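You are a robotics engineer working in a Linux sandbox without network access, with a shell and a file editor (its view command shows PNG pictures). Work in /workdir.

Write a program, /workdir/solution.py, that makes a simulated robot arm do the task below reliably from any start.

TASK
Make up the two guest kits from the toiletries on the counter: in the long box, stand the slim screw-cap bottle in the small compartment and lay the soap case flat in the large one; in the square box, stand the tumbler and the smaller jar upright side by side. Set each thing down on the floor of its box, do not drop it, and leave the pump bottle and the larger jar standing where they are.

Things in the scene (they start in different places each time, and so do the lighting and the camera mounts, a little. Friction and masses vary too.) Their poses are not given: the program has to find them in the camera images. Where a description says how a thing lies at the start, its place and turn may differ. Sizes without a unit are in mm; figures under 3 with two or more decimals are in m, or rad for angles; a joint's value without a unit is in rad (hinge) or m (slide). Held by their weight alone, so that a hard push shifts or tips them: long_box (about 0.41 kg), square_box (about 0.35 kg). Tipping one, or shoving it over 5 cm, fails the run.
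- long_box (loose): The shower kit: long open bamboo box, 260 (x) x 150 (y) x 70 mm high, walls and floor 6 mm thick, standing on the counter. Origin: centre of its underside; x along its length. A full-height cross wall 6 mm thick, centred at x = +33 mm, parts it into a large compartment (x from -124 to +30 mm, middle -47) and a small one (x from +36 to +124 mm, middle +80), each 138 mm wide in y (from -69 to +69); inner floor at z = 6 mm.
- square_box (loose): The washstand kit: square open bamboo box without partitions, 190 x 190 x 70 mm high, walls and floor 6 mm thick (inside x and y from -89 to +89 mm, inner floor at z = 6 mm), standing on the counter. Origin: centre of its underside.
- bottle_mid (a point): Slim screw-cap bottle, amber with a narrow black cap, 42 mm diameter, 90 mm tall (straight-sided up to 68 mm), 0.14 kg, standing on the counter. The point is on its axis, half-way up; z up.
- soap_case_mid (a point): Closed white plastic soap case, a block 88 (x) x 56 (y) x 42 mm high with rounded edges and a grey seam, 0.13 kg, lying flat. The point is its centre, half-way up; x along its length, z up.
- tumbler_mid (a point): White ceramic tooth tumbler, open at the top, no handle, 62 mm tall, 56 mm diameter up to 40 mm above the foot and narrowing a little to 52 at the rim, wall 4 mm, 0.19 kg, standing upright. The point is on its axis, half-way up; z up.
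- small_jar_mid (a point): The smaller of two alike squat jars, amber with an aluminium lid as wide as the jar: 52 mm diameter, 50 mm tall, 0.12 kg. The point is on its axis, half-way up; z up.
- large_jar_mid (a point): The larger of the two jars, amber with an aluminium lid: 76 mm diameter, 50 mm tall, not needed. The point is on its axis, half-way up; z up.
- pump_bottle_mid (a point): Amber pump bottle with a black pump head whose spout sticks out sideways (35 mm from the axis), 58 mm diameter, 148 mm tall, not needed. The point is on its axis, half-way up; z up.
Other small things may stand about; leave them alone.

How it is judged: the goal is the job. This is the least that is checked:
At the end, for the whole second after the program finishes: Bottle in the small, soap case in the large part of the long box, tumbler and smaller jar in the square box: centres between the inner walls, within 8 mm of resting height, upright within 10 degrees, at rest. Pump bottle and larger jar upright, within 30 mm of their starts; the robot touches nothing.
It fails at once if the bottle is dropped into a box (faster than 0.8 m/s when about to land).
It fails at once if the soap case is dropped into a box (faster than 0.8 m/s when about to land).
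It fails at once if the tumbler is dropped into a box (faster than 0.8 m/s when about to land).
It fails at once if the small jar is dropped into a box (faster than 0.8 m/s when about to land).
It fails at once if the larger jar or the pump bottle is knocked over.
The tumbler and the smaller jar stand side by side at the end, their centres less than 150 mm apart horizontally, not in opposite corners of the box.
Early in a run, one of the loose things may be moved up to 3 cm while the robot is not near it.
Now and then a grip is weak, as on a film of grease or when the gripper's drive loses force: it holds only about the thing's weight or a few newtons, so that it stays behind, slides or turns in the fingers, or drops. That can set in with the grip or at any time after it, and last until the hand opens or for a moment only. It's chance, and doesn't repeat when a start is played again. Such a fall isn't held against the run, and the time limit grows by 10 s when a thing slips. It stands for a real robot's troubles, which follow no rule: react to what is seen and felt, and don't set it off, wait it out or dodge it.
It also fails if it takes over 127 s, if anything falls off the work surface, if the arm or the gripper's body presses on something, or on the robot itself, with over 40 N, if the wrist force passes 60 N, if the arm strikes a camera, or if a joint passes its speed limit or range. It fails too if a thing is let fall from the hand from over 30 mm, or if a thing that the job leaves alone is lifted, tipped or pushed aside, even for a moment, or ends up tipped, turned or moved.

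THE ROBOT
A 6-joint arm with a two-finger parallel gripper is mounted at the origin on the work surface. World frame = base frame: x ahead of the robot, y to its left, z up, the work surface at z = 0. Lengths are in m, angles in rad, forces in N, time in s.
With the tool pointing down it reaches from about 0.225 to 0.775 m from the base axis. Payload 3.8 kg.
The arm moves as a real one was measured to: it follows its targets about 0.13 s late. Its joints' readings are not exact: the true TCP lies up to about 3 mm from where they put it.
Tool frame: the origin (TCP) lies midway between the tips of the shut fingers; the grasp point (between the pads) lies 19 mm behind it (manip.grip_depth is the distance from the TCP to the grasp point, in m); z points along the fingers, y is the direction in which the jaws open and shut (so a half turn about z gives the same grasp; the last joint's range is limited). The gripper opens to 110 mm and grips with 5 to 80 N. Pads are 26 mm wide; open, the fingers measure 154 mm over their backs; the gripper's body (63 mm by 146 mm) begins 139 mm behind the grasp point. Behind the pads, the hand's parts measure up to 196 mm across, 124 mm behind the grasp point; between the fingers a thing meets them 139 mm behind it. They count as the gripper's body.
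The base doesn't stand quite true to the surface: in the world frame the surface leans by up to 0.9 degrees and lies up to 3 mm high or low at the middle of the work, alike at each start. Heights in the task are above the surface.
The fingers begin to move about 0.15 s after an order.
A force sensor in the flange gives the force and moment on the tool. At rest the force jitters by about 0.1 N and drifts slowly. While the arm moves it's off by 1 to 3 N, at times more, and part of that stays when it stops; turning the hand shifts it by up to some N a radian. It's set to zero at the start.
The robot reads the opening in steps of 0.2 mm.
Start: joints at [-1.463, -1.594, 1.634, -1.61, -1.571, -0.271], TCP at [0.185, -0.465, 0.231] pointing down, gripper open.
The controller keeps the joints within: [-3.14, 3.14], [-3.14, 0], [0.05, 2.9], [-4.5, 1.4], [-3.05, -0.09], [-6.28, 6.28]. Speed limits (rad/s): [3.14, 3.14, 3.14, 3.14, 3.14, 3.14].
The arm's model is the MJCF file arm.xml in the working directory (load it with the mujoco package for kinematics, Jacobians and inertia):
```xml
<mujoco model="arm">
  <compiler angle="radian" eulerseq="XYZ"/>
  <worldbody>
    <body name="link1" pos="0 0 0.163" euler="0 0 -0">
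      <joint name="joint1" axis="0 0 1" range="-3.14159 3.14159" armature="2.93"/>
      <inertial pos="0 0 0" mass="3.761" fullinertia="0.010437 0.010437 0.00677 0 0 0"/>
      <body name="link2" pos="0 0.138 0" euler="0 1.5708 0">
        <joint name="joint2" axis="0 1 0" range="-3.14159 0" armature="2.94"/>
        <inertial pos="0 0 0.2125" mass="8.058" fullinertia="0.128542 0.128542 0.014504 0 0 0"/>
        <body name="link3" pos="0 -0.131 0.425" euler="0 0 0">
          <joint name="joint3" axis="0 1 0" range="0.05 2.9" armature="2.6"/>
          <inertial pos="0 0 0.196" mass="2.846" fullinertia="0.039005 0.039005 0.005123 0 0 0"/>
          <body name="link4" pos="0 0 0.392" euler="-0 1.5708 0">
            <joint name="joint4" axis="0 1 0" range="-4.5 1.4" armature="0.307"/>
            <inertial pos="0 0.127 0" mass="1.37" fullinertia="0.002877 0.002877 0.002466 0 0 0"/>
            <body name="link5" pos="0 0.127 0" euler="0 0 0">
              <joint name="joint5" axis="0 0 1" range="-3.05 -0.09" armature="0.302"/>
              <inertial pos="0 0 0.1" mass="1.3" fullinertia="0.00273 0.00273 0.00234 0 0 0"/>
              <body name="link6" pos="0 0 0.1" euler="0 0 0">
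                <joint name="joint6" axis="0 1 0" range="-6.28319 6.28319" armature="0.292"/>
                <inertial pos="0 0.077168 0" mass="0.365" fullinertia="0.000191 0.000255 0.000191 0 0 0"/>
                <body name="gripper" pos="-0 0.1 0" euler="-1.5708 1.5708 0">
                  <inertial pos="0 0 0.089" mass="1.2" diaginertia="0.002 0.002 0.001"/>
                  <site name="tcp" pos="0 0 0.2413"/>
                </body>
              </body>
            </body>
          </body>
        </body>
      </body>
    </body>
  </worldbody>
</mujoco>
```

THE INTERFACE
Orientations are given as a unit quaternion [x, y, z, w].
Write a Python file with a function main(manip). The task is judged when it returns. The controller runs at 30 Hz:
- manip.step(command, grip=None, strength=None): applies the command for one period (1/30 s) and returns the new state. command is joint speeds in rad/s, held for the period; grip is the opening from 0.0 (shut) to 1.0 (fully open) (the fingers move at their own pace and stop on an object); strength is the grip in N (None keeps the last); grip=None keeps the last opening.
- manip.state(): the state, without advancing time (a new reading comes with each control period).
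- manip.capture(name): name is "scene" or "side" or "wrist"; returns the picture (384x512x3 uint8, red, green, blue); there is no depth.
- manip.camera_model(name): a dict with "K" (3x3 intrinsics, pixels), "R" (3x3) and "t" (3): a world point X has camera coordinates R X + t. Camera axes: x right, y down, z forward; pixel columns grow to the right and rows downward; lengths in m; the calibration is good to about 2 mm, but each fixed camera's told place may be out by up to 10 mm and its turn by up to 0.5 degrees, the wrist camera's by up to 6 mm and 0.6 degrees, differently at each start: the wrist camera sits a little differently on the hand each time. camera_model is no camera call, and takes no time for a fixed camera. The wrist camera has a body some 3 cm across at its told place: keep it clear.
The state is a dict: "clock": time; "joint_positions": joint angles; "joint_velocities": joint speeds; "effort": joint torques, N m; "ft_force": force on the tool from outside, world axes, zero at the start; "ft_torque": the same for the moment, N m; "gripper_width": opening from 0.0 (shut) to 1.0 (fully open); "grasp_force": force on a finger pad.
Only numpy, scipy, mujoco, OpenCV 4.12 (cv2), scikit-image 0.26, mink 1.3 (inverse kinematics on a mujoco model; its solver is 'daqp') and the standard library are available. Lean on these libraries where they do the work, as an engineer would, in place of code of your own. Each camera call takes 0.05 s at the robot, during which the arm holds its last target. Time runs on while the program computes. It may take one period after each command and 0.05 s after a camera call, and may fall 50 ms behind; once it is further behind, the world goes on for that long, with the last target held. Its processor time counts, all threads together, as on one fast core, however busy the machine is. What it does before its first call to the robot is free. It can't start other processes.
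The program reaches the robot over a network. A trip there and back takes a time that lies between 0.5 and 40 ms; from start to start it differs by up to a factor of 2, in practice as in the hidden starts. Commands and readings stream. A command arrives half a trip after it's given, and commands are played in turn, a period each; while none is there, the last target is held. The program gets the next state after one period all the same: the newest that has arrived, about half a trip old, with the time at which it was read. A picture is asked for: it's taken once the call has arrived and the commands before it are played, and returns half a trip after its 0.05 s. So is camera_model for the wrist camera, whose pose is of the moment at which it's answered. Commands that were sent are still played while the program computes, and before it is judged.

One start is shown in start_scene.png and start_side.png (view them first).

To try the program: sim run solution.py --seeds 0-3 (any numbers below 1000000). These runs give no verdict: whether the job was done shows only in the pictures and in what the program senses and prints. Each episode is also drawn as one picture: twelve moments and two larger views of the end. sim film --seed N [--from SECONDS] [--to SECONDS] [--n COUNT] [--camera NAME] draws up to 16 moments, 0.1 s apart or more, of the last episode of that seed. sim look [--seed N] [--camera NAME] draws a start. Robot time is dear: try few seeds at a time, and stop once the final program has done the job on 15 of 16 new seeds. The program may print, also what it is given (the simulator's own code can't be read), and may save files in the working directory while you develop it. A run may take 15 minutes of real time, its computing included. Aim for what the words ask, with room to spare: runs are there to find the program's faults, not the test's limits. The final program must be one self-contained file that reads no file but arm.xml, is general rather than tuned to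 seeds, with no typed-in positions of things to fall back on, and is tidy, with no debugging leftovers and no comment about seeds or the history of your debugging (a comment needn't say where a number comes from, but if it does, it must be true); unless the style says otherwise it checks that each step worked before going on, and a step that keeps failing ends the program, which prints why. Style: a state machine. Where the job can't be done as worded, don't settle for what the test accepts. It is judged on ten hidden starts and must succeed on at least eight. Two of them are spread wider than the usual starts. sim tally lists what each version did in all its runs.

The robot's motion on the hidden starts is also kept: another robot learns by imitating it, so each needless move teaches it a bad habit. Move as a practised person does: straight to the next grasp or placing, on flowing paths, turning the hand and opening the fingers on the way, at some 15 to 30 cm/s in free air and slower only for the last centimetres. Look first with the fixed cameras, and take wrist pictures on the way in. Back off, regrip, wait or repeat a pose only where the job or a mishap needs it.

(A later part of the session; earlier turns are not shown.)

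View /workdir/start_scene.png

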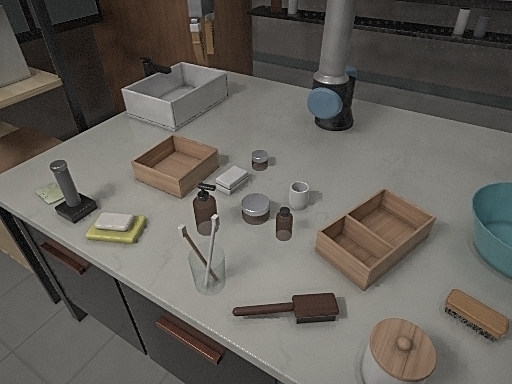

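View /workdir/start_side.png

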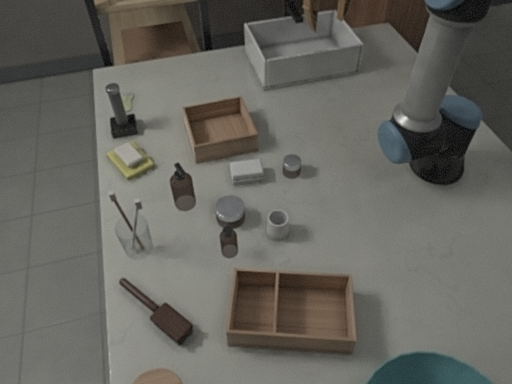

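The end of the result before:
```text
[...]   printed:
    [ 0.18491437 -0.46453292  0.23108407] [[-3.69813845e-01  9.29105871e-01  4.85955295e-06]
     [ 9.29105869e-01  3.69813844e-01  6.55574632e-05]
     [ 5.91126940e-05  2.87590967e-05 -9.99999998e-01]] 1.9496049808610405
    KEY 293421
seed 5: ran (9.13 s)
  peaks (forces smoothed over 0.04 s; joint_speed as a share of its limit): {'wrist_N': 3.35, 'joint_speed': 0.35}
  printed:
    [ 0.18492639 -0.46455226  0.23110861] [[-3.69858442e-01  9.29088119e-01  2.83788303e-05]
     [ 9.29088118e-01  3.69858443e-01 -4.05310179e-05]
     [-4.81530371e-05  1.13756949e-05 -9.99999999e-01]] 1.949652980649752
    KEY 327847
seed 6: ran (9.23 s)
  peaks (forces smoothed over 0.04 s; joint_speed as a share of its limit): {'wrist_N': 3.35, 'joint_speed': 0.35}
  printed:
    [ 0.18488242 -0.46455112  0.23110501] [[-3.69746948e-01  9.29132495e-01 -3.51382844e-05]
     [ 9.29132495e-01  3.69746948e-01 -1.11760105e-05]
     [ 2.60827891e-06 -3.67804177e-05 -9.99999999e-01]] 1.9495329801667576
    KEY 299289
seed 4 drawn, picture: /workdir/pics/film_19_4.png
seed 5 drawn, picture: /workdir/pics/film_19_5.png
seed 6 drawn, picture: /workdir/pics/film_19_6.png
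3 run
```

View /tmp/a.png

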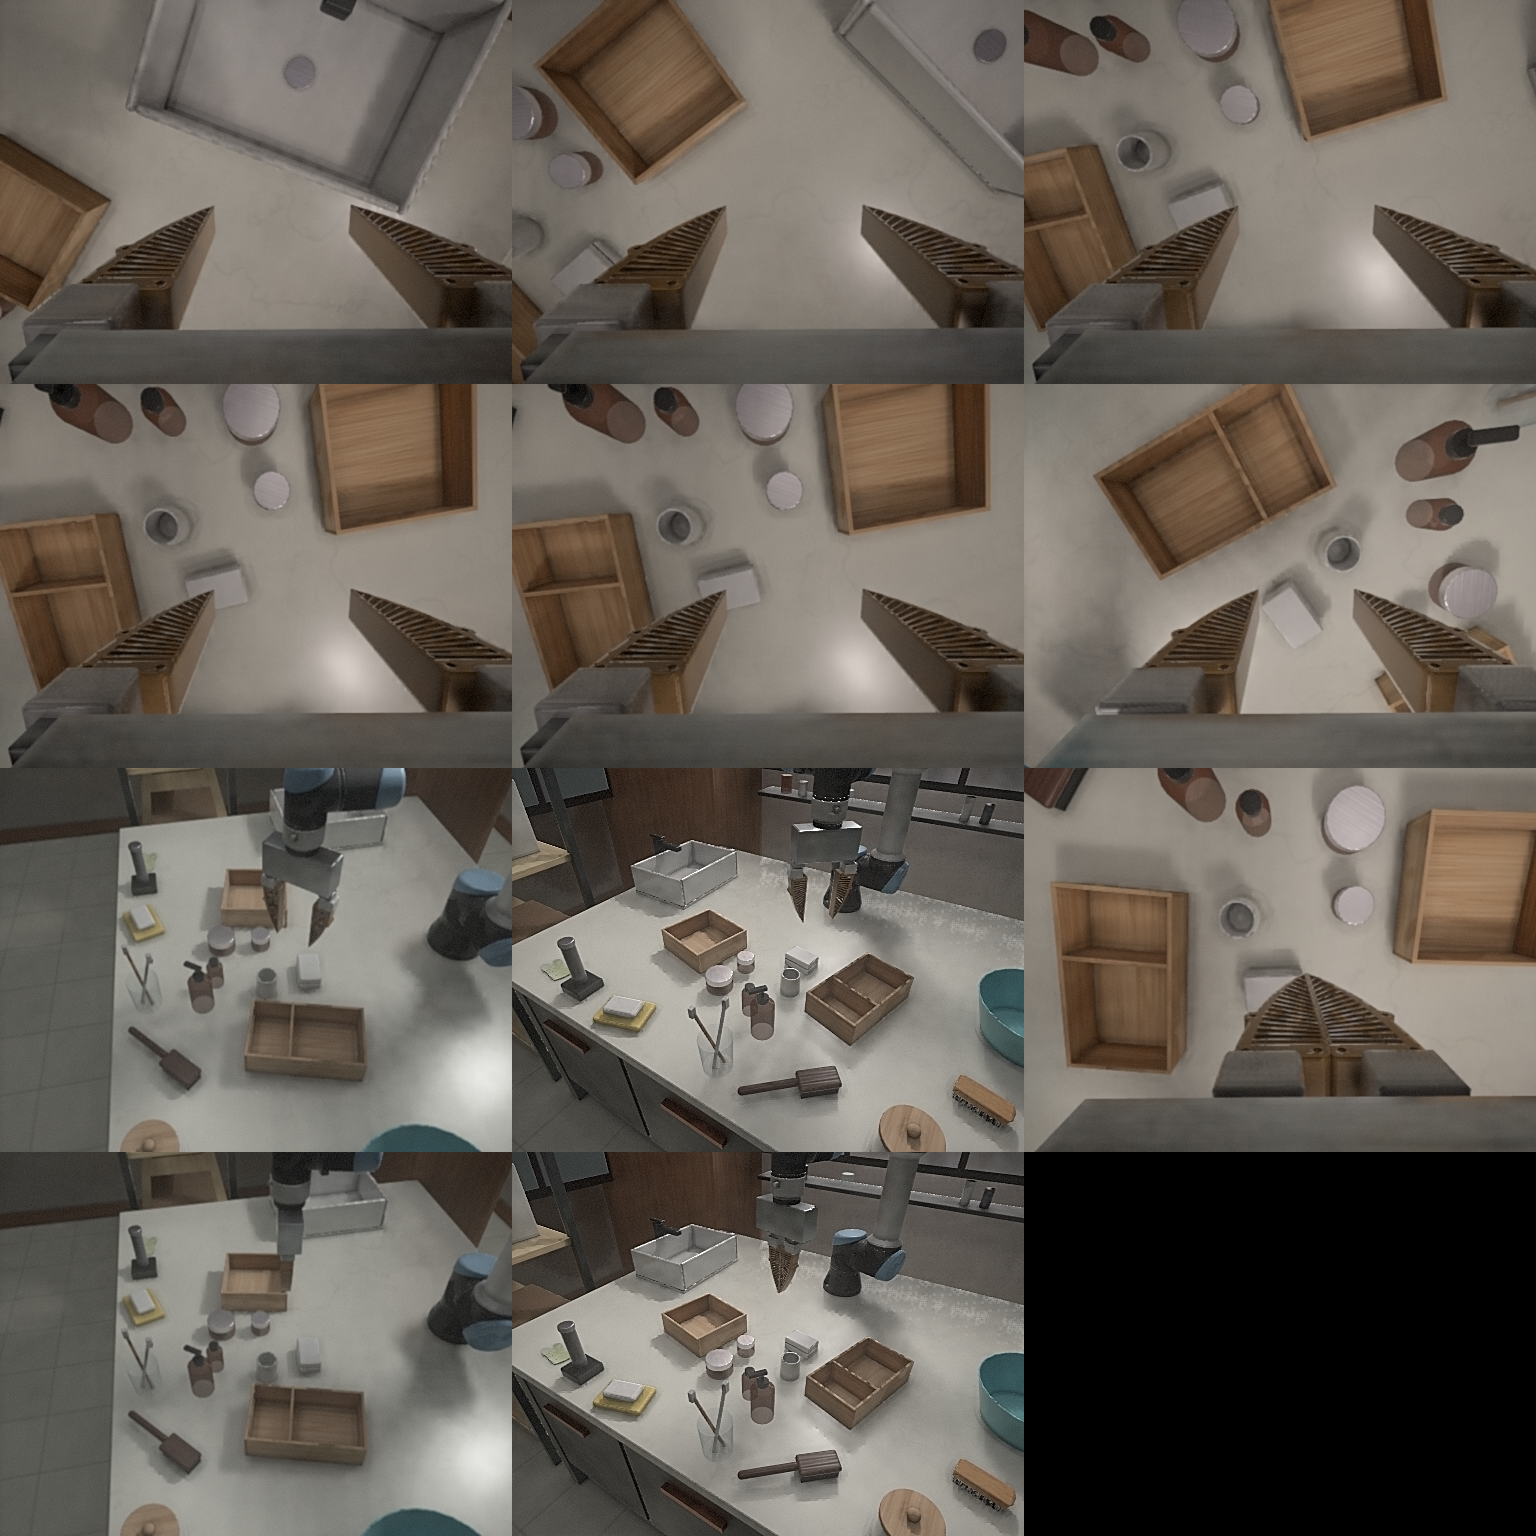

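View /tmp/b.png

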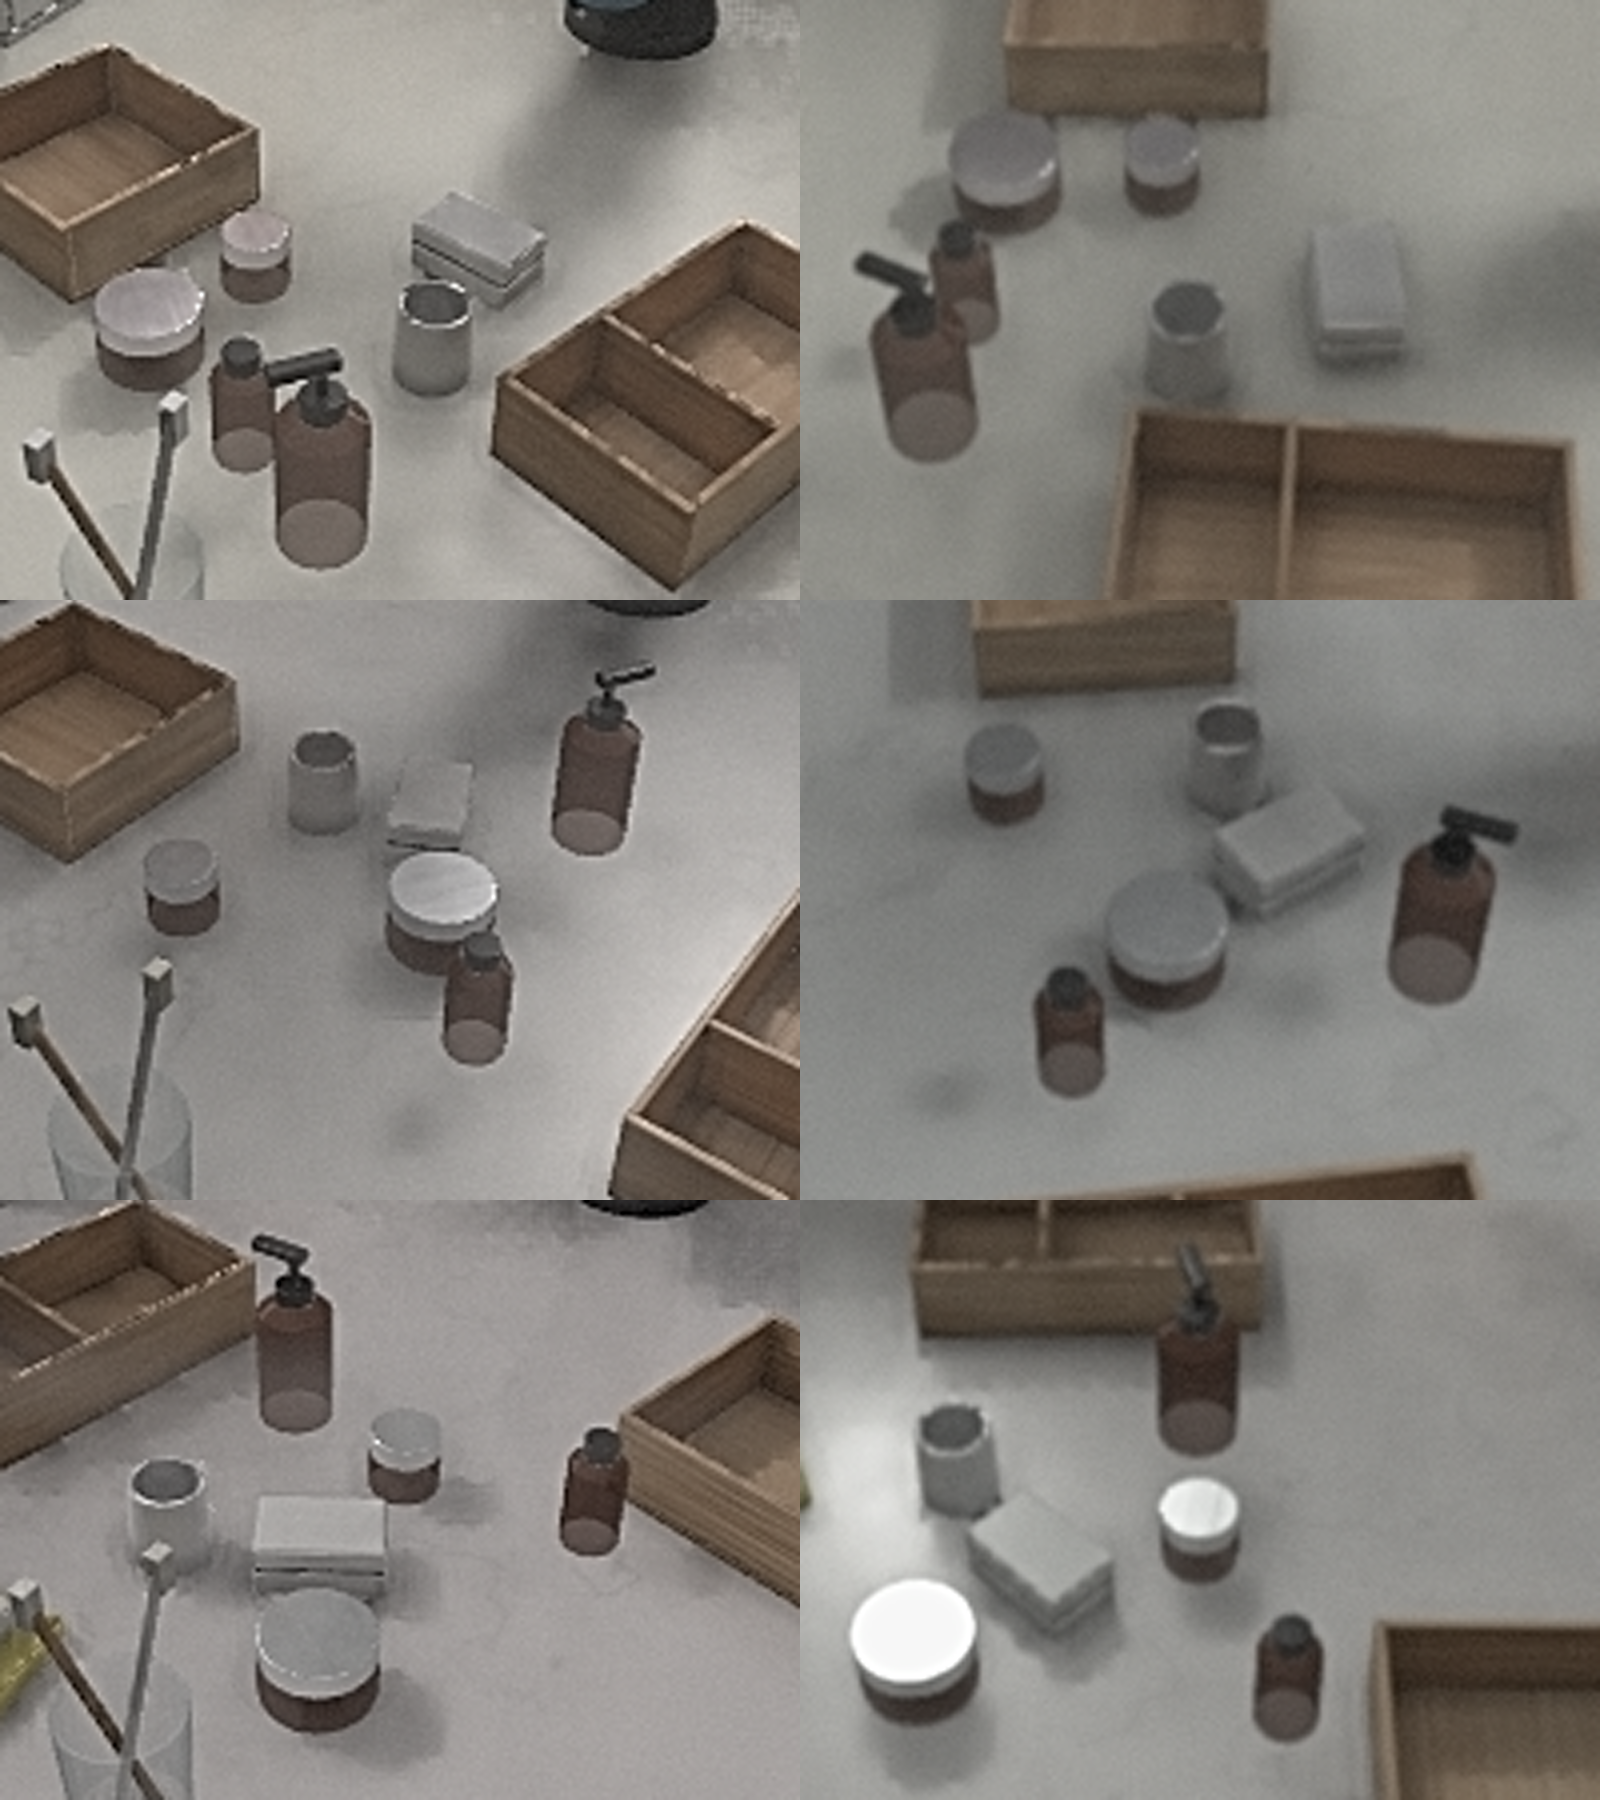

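```bash
cd /workdir; cat > /tmp/a.py <<'E'
import sys; sys.path.insert(0,'dev')
from survey import *
np.set_printoptions(precision=4,suppress=True,linewidth=160)
for sd in (4,5,6):
  D=pickle.load(open(f'data/w{sd}.pkl','rb'))
  for s in D['shots']:
    if s['n']!='wrist': continue
    out=[]
    for k in ('s0','s1','s'):
      p,R=fk(s[k]['joint_positions']); cm=s['cm']; C=-cm['R'].T@cm['t']
      out.append(R.T@(C-p))
    print(sd,s['i'],[round(s[k]['clock'],3) for k in('s0','s1','s')],*out, s['s']['gripper_width'])
  print(R.T@cm['R'].T)
  for n in 0,1:
    cm=D['shots'][n]['cm']; print(-cm['R'].T@cm['t'])
for i,(q,s) in enumerate(D['log']):
  if i%3==0 or 38<i<46: print(i,round(s['clock'],3),fk(q)[0],fk(s['joint_positions'])[0],s['ft_force'],round(s['gripper_width'],3),round(s['grasp_force'],1))
E
python /tmp/a.py; python -c "
import mujoco
m=mujoco.MjModel.from_xml_path('arm.xml'); r=mujoco.Renderer(m)" 2>&1 | tail -1
```

View /workdir/pics/film_19_4.png

```text
4 0 [0.15, 0.225, 0.258] [-0.0769  0.0196 -0.2203] [-0.0769  0.0196 -0.2203] [-0.0769  0.0196 -0.2203] 1.0001266968325793
4 40 [1.592, 1.675, 1.708] [-0.0643  0.0609 -0.2211] [-0.0741  0.0298 -0.2206] [-0.0769  0.0196 -0.2202] 1.0001266968325793
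4 60 [2.375, 2.458, 2.483] [-0.0772  0.0455 -0.2207] [-0.077   0.0245 -0.2203] [-0.0769  0.0196 -0.2203] 1.0001266968325793
4 78 [3.083, 3.167, 3.2] [-0.0771  0.0211 -0.2203] [-0.0769  0.0198 -0.2202] [-0.0769  0.0196 -0.2203] 1.0001266968325793
4 90 [3.6, 3.683, 3.717] [-0.0769  0.0196 -0.2203] [-0.0769  0.0196 -0.2203] [-0.0769  0.0196 -0.2203] 1.0001266968325793
4 147 [5.617, 5.7, 5.733] [-0.0769  0.0196 -0.2203] [-0.0769  0.0196 -0.2203] [-0.0769  0.0196 -0.2203] 0.7006787330316743
4 198 [7.6, 7.675, 7.708] [-0.0769  0.0196 -0.2203] [-0.0769  0.0196 -0.2203] [-0.0769  0.0196 -0.2203] 0.004425339366515838
[[ 0.0018  0.9721  0.2346]
 [-1.      0.0015  0.0014]
 [ 0.001  -0.2346  0.9721]]
[1.221  0.3898 0.6925]
[0.7043 0.7559 0.9231]
5 0 [0.142, 0.225, 0.25] [-0.0769  0.0196 -0.2203] [-0.0769  0.0196 -0.2203] [-0.0769  0.0196 -0.2203] 1.0001266968325793
5 40 [1.583, 1.667, 1.692] [-0.065   0.0586 -0.2211] [-0.0747  0.0276 -0.2205] [-0.0769  0.0196 -0.2203] 1.0001266968325793
5 60 [2.358, 2.442, 2.467] [-0.0772  0.0455 -0.2207] [-0.077   0.0245 -0.2203] [-0.0769  0.0196 -0.2203] 1.0001266968325793
5 78 [3.067, 3.15, 3.175] [-0.0771  0.0211 -0.2203] [-0.0769  0.0198 -0.2203] [-0.0769  0.0196 -0.2203] 1.0001266968325793
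5 90 [3.575, 3.658, 3.683] [-0.0769  0.0196 -0.2203] [-0.0769  0.0196 -0.2203] [-0.0769  0.0196 -0.2203] 1.0001266968325793
5 147 [5.583, 5.667, 5.692] [-0.0769  0.0196 -0.2203] [-0.0769  0.0196 -0.2203] [-0.0769  0.0196 -0.2203] 0.7006787330316743
5 198 [7.55, 7.633, 7.658] [-0.0769  0.0196 -0.2203] [-0.0769  0.0196 -0.2203] [-0.0769  0.0196 -0.2203] 0.004425339366515838
[[ 0.0018  0.9721  0.2346]
 [-1.      0.0015  0.0014]
 [ 0.001  -0.2346  0.9721]]
[1.2207 0.393  0.6971]
[0.7138 0.7463 0.9437]
6 0 [0.15, 0.233, 0.267] [-0.0769  0.0196 -0.2203] [-0.0769  0.0196 -0.2203] [-0.0769  0.0196 -0.2203] 1.0001266968325793
6 40 [1.6, 1.683, 1.717] [-0.0643  0.0609 -0.2211] [-0.0741  0.0299 -0.2206] [-0.0769  0.0196 -0.2203] 1.0001266968325793
6 60 [2.383, 2.475, 2.508] [-0.0771  0.0482 -0.2207] [-0.0771  0.0254 -0.2204] [-0.0769  0.0196 -0.2203] 1.0001266968325793
6 78 [3.108, 3.192, 3.225] [-0.0771  0.0211 -0.2203] [-0.0769  0.0198 -0.2203] [-0.0769  0.0196 -0.2203] 1.0001266968325793
6 90 [3.625, 3.708, 3.742] [-0.0769  0.0196 -0.2203] [-0.0769  0.0196 -0.2203] [-0.0769  0.0196 -0.2203] 1.0001266968325793
6 147 [5.642, 5.725, 5.758] [-0.0769  0.0196 -0.2203] [-0.0769  0.0196 -0.2203] [-0.0769  0.0196 -0.2203] 0.7006787330316743
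6 198 [7.625, 7.708, 7.742] [-0.0769  0.0196 -0.2203] [-0.0769  0.0196 -0.2203] [-0.0769  0.0196 -0.2203] 0.004425339366515838
[[ 0.0018  0.9721  0.2346]
 [-1.      0.0015  0.0014]
 [ 0.001  -0.2346  0.9721]]
[1.2096 0.4021 0.7071]
[0.7102 0.7777 0.9167]
0 0.3 [ 0.1849 -0.4645  0.2311] [ 0.1849 -0.4645  0.2311] [-0.2759 -0.3884 -0.0306] 1.0 0.0
3 0.4 [ 0.1852 -0.464   0.2311] [ 0.1849 -0.4645  0.2311] [0.1653 0.0578 0.0013] 1.0 0.0
6 0.5 [ 0.1865 -0.4619  0.2312] [ 0.1851 -0.4643  0.2311] [-0.12   -0.3282  0.1644] 1.0 0.0
9 0.6 [ 0.1894 -0.4574  0.2313] [ 0.1859 -0.463   0.2311] [-0.1185 -0.3796  0.3872] 1.0 0.0
12 0.7 [ 0.1943 -0.4498  0.2314] [ 0.1879 -0.4598  0.2312] [-0.5349 -0.6383  0.2788] 1.0 0.0
15 0.8 [ 0.2013 -0.4389  0.2317] [ 0.1917 -0.4539  0.2313] [-1.4361 -1.1072  0.5274] 1.0 0.0
18 0.9 [ 0.2106 -0.4244  0.232 ] [ 0.1975 -0.4449  0.2315] [-0.49   -0.8609 -0.1911] 1.0 0.0
21 1.0 [ 0.222  -0.4064  0.2324] [ 0.2055 -0.4325  0.2318] [-1.085  -0.2453  0.2604] 1.0 0.0
24 1.1 [ 0.2356 -0.3853  0.2328] [ 0.2157 -0.4167  0.2321] [-1.1345 -0.8212 -0.2547] 1.0 0.0
27 1.2 [ 0.251  -0.3612  0.2333] [ 0.2282 -0.3974  0.2326] [-0.5616 -0.307   1.1108] 1.0 0.0
30 1.3 [ 0.2679 -0.3348  0.2339] [ 0.2425 -0.3752  0.2331] [-0.186  -0.3262 -0.0926] 1.0 0.0
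33 1.4 [ 0.2859 -0.3066  0.2345] [ 0.2586 -0.3502  0.2336] [-1.924  -0.5171 -0.103 ] 1.0 0.0
36 1.5 [ 0.3047 -0.2772  0.2351] [ 0.2761 -0.3232  0.2342] [-3.329  -1.3012  0.0069] 1.0 0.0
39 1.6 [ 0.3238 -0.2473  0.2358] [ 0.2944 -0.2947  0.2348] [-3.3902 -1.2248  1.0199] 1.0 0.0
40 1.75 [ 0.3302 -0.2374  0.236 ] [ 0.3185 -0.2567  0.2358] [-0.9514  2.8626 -0.6504] 1.0 0.0
41 1.783 [ 0.3365 -0.2275  0.2362] [ 0.3206 -0.253   0.2358] [-1.8833  2.4264 -0.0842] 1.0 0.0
42 1.817 [ 0.3428 -0.2177  0.2364] [ 0.3225 -0.2499  0.2359] [-4.1703 -1.9461 -0.41  ] 1.0 0.0
43 1.85 [ 0.349  -0.208   0.2366] [ 0.3254 -0.2454  0.2359] [-4.3024 -2.5242  0.5212] 1.0 0.0
44 1.883 [ 0.3551 -0.1984  0.2368] [ 0.3294 -0.2393  0.2359] [-4.7554 -1.5538  0.0213] 1.0 0.0
45 1.917 [ 0.3611 -0.189   0.237 ] [ 0.3342 -0.2318  0.236 ] [-3.1262 -0.5468 -0.2911] 1.0 0.0
48 2.017 [ 0.3784 -0.1619  0.2376] [ 0.3512 -0.2057  0.2367] [-2.6126  0.5865 -0.6971] 1.0 0.0
51 2.117 [ 0.3944 -0.137   0.2381] [ 0.3687 -0.1784  0.2373] [-3.299   0.0728 -0.5355] 1.0 0.0
54 2.217 [ 0.4085 -0.1148  0.2386] [ 0.3853 -0.1524  0.2379] [-1.8752  0.2499 -1.1987] 1.0 0.0
57 2.317 [ 0.4207 -0.0958  0.239 ] [ 0.4003 -0.1287  0.2384] [-2.7775  0.2615  0.0703] 1.0 0.0
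60 2.542 [ 0.4307 -0.0801  0.2394] [ 0.4247 -0.0898  0.2392] [-2.1621  0.925   0.7808] 1.0 0.0
63 2.642 [ 0.4385 -0.068   0.2396] [ 0.4283 -0.084   0.2392] [-4.1681 -1.2064  0.0551] 1.0 0.0
66 2.742 [ 0.444  -0.0593  0.2398] [ 0.4345 -0.0744  0.2395] [-3.5119 -0.0651 -0.4882] 1.0 0.0
69 2.842 [ 0.4476 -0.0538  0.2399] [ 0.4407 -0.0647  0.2397] [-3.9868 -0.203   0.303 ] 1.0 0.0
72 2.942 [ 0.4494 -0.051   0.24  ] [ 0.4452 -0.0575  0.2398] [-4.0444 -0.4568 -0.7322] 1.0 0.0
75 3.042 [ 0.45   -0.0501  0.24  ] [ 0.4481 -0.053   0.24  ] [-4.272   0.4565  0.028 ] 1.0 0.0
78 3.258 [ 0.45 -0.05  0.24] [ 0.4499 -0.0501  0.24  ] [-3.9133 -0.3407 -0.0516] 1.0 0.0
81 3.358 [ 0.45 -0.05  0.24] [ 0.45 -0.05  0.24] [-4.0394 -0.7608  0.063 ] 1.0 0.0
84 3.458 [ 0.45 -0.05  0.24] [ 0.45 -0.05  0.24] [-3.8342 -0.5914 -0.0959] 1.0 0.0
87 3.558 [ 0.45 -0.05  0.24] [ 0.45 -0.05  0.24] [-3.913  -0.4737 -0.3224] 1.0 0.0
90 3.775 [ 0.45 -0.05  0.24] [ 0.45 -0.05  0.24] [-3.9411 -0.5892 -0.1184] 1.0 0.0
93 3.875 [ 0.4503 -0.0491  0.2399] [ 0.45   -0.0499  0.24  ] [-4.0058 -0.6499  0.009 ] 1.0 0.0
96 3.975 [ 0.4515 -0.0456  0.2394] [ 0.4502 -0.0495  0.24  ] [-4.0629 -0.1861 -0.0634] 0.918 0.0
99 4.075 [ 0.4538 -0.0385  0.2385] [ 0.4509 -0.0473  0.2397] [-4.754  -1.0886  0.4692] 0.73 0.0
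102 4.175 [ 0.4574 -0.0277  0.237 ] [ 0.4527 -0.0423  0.239 ] [-4.3691 -0.3827 -0.0117] 0.704 0.0
105 4.275 [ 0.4622 -0.0134  0.2351] [ 0.4555 -0.0336  0.2378] [-4.3263 -0.4686  0.2636] 0.701 0.0
108 4.375 [0.4678 0.0035 0.2329] [ 0.4597 -0.0214  0.2362] [-4.6381 -0.0406  0.2714] 0.701 0.0
111 4.475 [0.474  0.0219 0.2304] [ 0.4648 -0.0062  0.2342] [-5.4673 -2.0251 -0.1223] 0.701 0.0
114 4.575 [0.4802 0.0405 0.2279] [0.4706 0.0111 0.2319] [-6.372  -2.8137  0.6375] 0.701 0.0
117 4.675 [0.486  0.058  0.2256] [0.4767 0.0294 0.2295] [-6.5032 -2.5411  1.126 ] 0.701 0.0
120 4.775 [0.4911 0.0733 0.2236] [0.4827 0.0474 0.227 ] [-5.6537 -2.6887  0.7488] 0.701 0.0
123 4.875 [0.4951 0.0853 0.222 ] [0.4881 0.0639 0.2248] [-5.8599 -3.1219 -0.2916] 0.701 0.0
126 4.975 [0.4979 0.0937 0.2208] [0.4927 0.0777 0.223 ] [-6.5523 -4.0595 -0.099 ] 0.701 0.0
129 5.075 [0.4994 0.0983 0.2202] [0.4961 0.0882 0.2216] [-6.3995 -4.3982 -0.1181] 0.701 0.0
132 5.175 [0.5    0.0999 0.22  ] [0.4983 0.095  0.2207] [-6.5977 -4.6508 -0.1183] 0.701 0.0
135 5.275 [0.5  0.1  0.22] [0.4994 0.0985 0.2202] [-6.6326 -4.5979 -0.3002] 0.701 0.0
138 5.375 [0.5  0.1  0.22] [0.4999 0.0997 0.22  ] [-7.0059 -4.7786  0.1022] 0.701 0.0
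141 5.475 [0.5  0.1  0.22] [0.5  0.1  0.22] [-6.9986 -4.8312  0.3696] 0.701 0.0
144 5.575 [0.5  0.1  0.22] [0.5  0.1  0.22] [-7.2213 -4.9677  0.4378] 0.701 0.0
147 5.958 [0.5  0.1  0.22] [0.5  0.1  0.22] [-7.0809 -5.0514  0.3765] 0.701 0.0
150 6.058 [0.5    0.0991 0.22  ] [0.5  0.1  0.22] [-7.2023 -4.8369  0.3238] 0.701 0.0
153 6.158 [0.5    0.0957 0.22  ] [0.5    0.0995 0.22  ] [-7.0155 -4.5692  0.2249] 0.618 0.0
156 6.258 [0.5   0.089 0.22 ] [0.5    0.0974 0.22  ] [-7.1308 -3.5182  0.6611] 0.288 0.0
159 6.358 [0.5   0.079 0.22 ] [0.5    0.0925 0.22  ] [-6.9042 -2.7723  0.1275] 0.04 0.0
162 6.458 [0.5    0.0665 0.22  ] [0.5    0.0845 0.22  ] [-6.8168 -3.1829 -0.3864] 0.004 0.0
165 6.558 [0.5    0.0524 0.22  ] [0.5001 0.0735 0.22  ] [-7.2738 -3.1708 -0.0752] 0.004 0.0
168 6.658 [0.5    0.0381 0.22  ] [0.5001 0.0605 0.22  ] [-7.4019 -2.0494 -0.0655] 0.004 0.0
171 6.758 [0.5    0.0249 0.22  ] [0.5001 0.0465 0.22  ] [-5.6947 -1.5096 -0.7689] 0.004 0.0
174 6.858 [0.5   0.014 0.22 ] [0.5001 0.0329 0.22  ] [-5.3476 -1.7152  0.6629] 0.004 0.0
177 6.958 [0.5    0.0062 0.22  ] [0.5001 0.0208 0.2199] [-5.5809 -0.9591  1.27  ] 0.004 0.0
180 7.058 [0.5    0.0017 0.22  ] [0.5001 0.0112 0.22  ] [-5.3968 -0.5281  0.9339] 0.004 0.0
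183 7.158 [0.5    0.0001 0.22  ] [0.5    0.0048 0.22  ] [-4.6401 -0.8023  0.2556] 0.004 0.0
186 7.258 [ 0.5  -0.    0.22] [0.5    0.0015 0.22  ] [-4.8564 -0.3947 -0.2347] 0.004 0.0
189 7.358 [0.5  0.   0.22] [0.5    0.0003 0.22  ] [-4.9197 -0.0907  0.6435] 0.004 0.0
192 7.458 [ 0.5  -0.    0.22] [0.5    0.0001 0.22  ] [-4.68   -0.0961  0.0559] 0.004 0.0
195 7.558 [0.5  0.   0.22] [0.5  0.   0.22] [-4.8379 -0.295  -0.138 ] 0.004 0.0
AttributeError: module 'mujoco.rendering.classic.gl_context' has no attribute 'GLContext'
```

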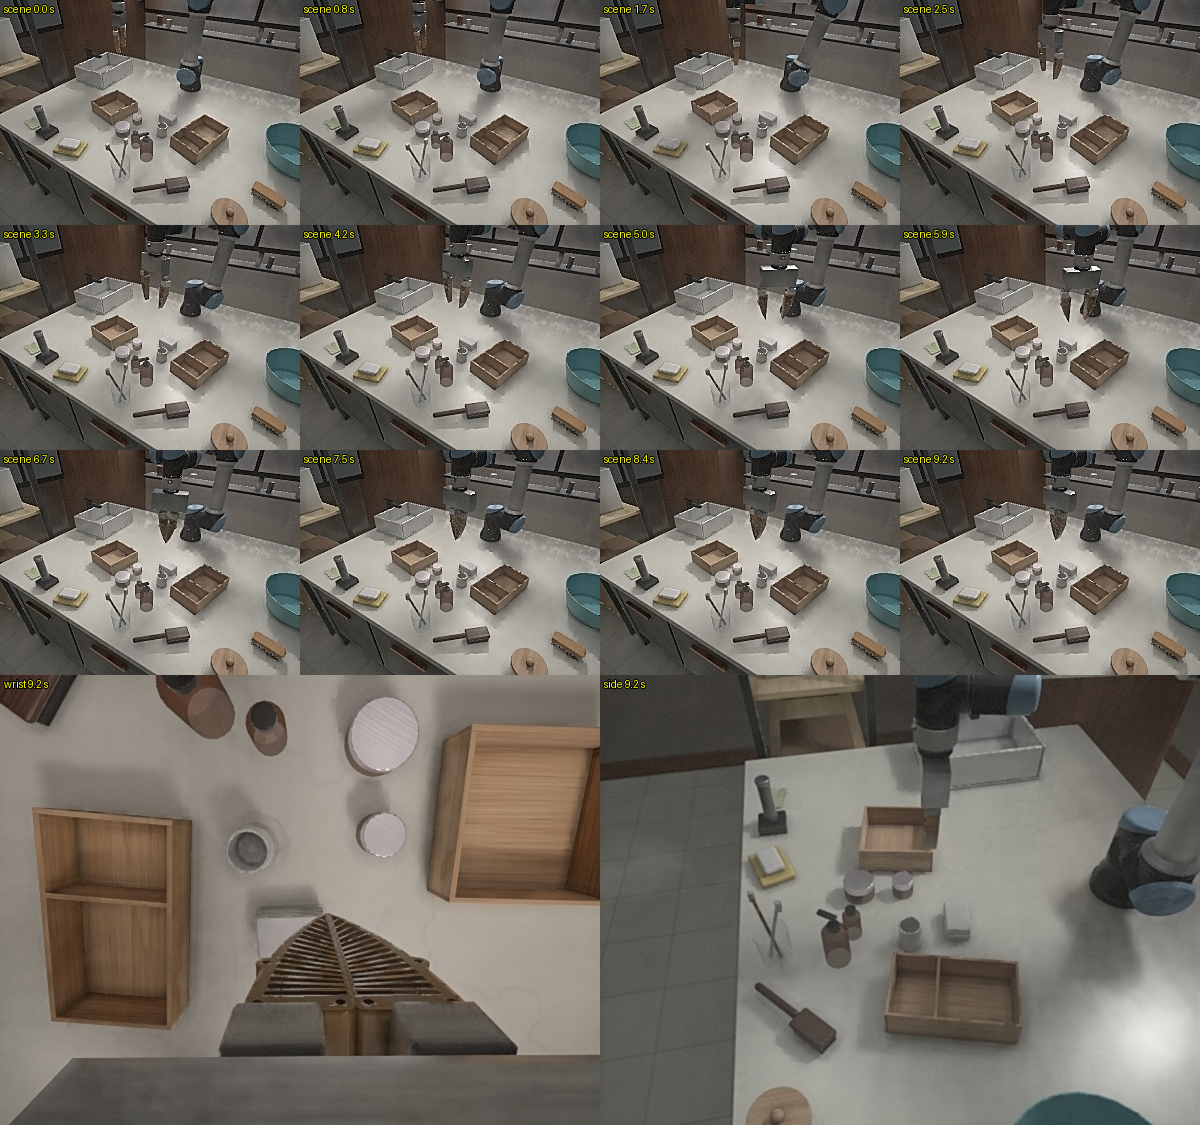

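```bash
cd /workdir; cat > /tmp/a.py <<'E'
import sys; sys.path.insert(0,'dev')
from survey import *
import cv2
# rectify wrist pictures on the finger's near side plane x=-0.013
out=[]
D=pickle.load(open('data/s0.pkl','rb')); p,R=fk(D['state']['joint_positions']); cm=D['wrist_m']
Rc=cm['R']@R; tc=cm['R']@p+cm['t']; K=cm['K']
y,z=np.meshgrid(np.arange(120,-120,-.2)/1e3,np.arange(10,-130,-.2)/1e3)
X=np.stack([-0.013+0*y,y,z],-1)@Rc.T+tc; U=X@K.T; U=(U[...,:2]/U[...,2:]).astype('f4')
im=pickle.load(open('data/w4.pkl','rb'))['shots'][6]['im']
r=cv2.remap(im[...,::-1],U[...,0],U[...,1],cv2.INTER_CUBIC); r=cv2.convertScaleAbs(r,alpha=1.5)
for k in range(0,1200,50): cv2.line(r,(k,0),(k,700),(255,0,0) if k!=600 else (0,0,255),1)
for k in range(0,700,50): cv2.line(r,(0,k),(1200,k),(255,0,0) if k!=50 else (0,0,255),1)
S=pickle.load(open('data/w5.pkl','rb'))['shots']
c=np.hstack([cv2.resize(S[i]['im'][0:170,240:390,::-1],None,fx=4,fy=4,interpolation=cv2.INTER_CUBIC) for i in (9,12)])
cv2.imwrite('/tmp/a.png',np.vstack([r,cv2.convertScaleAbs(c,alpha=1.5)]))
T=[]
for s in range(16):
    T.append(cv2.resize(pickle.load(open(f'data/s{s}.pkl','rb'))['wrist'][0][180:384,0:512,::-1],None,fx=.75,fy=.75))
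cv2.imwrite('/tmp/b.png',np.vstack([np.hstack(T[i*4:i*4+4]) for i in range(4)]))
E
python /tmp/a.py
```

View /tmp/a.png

View /tmp/b.png

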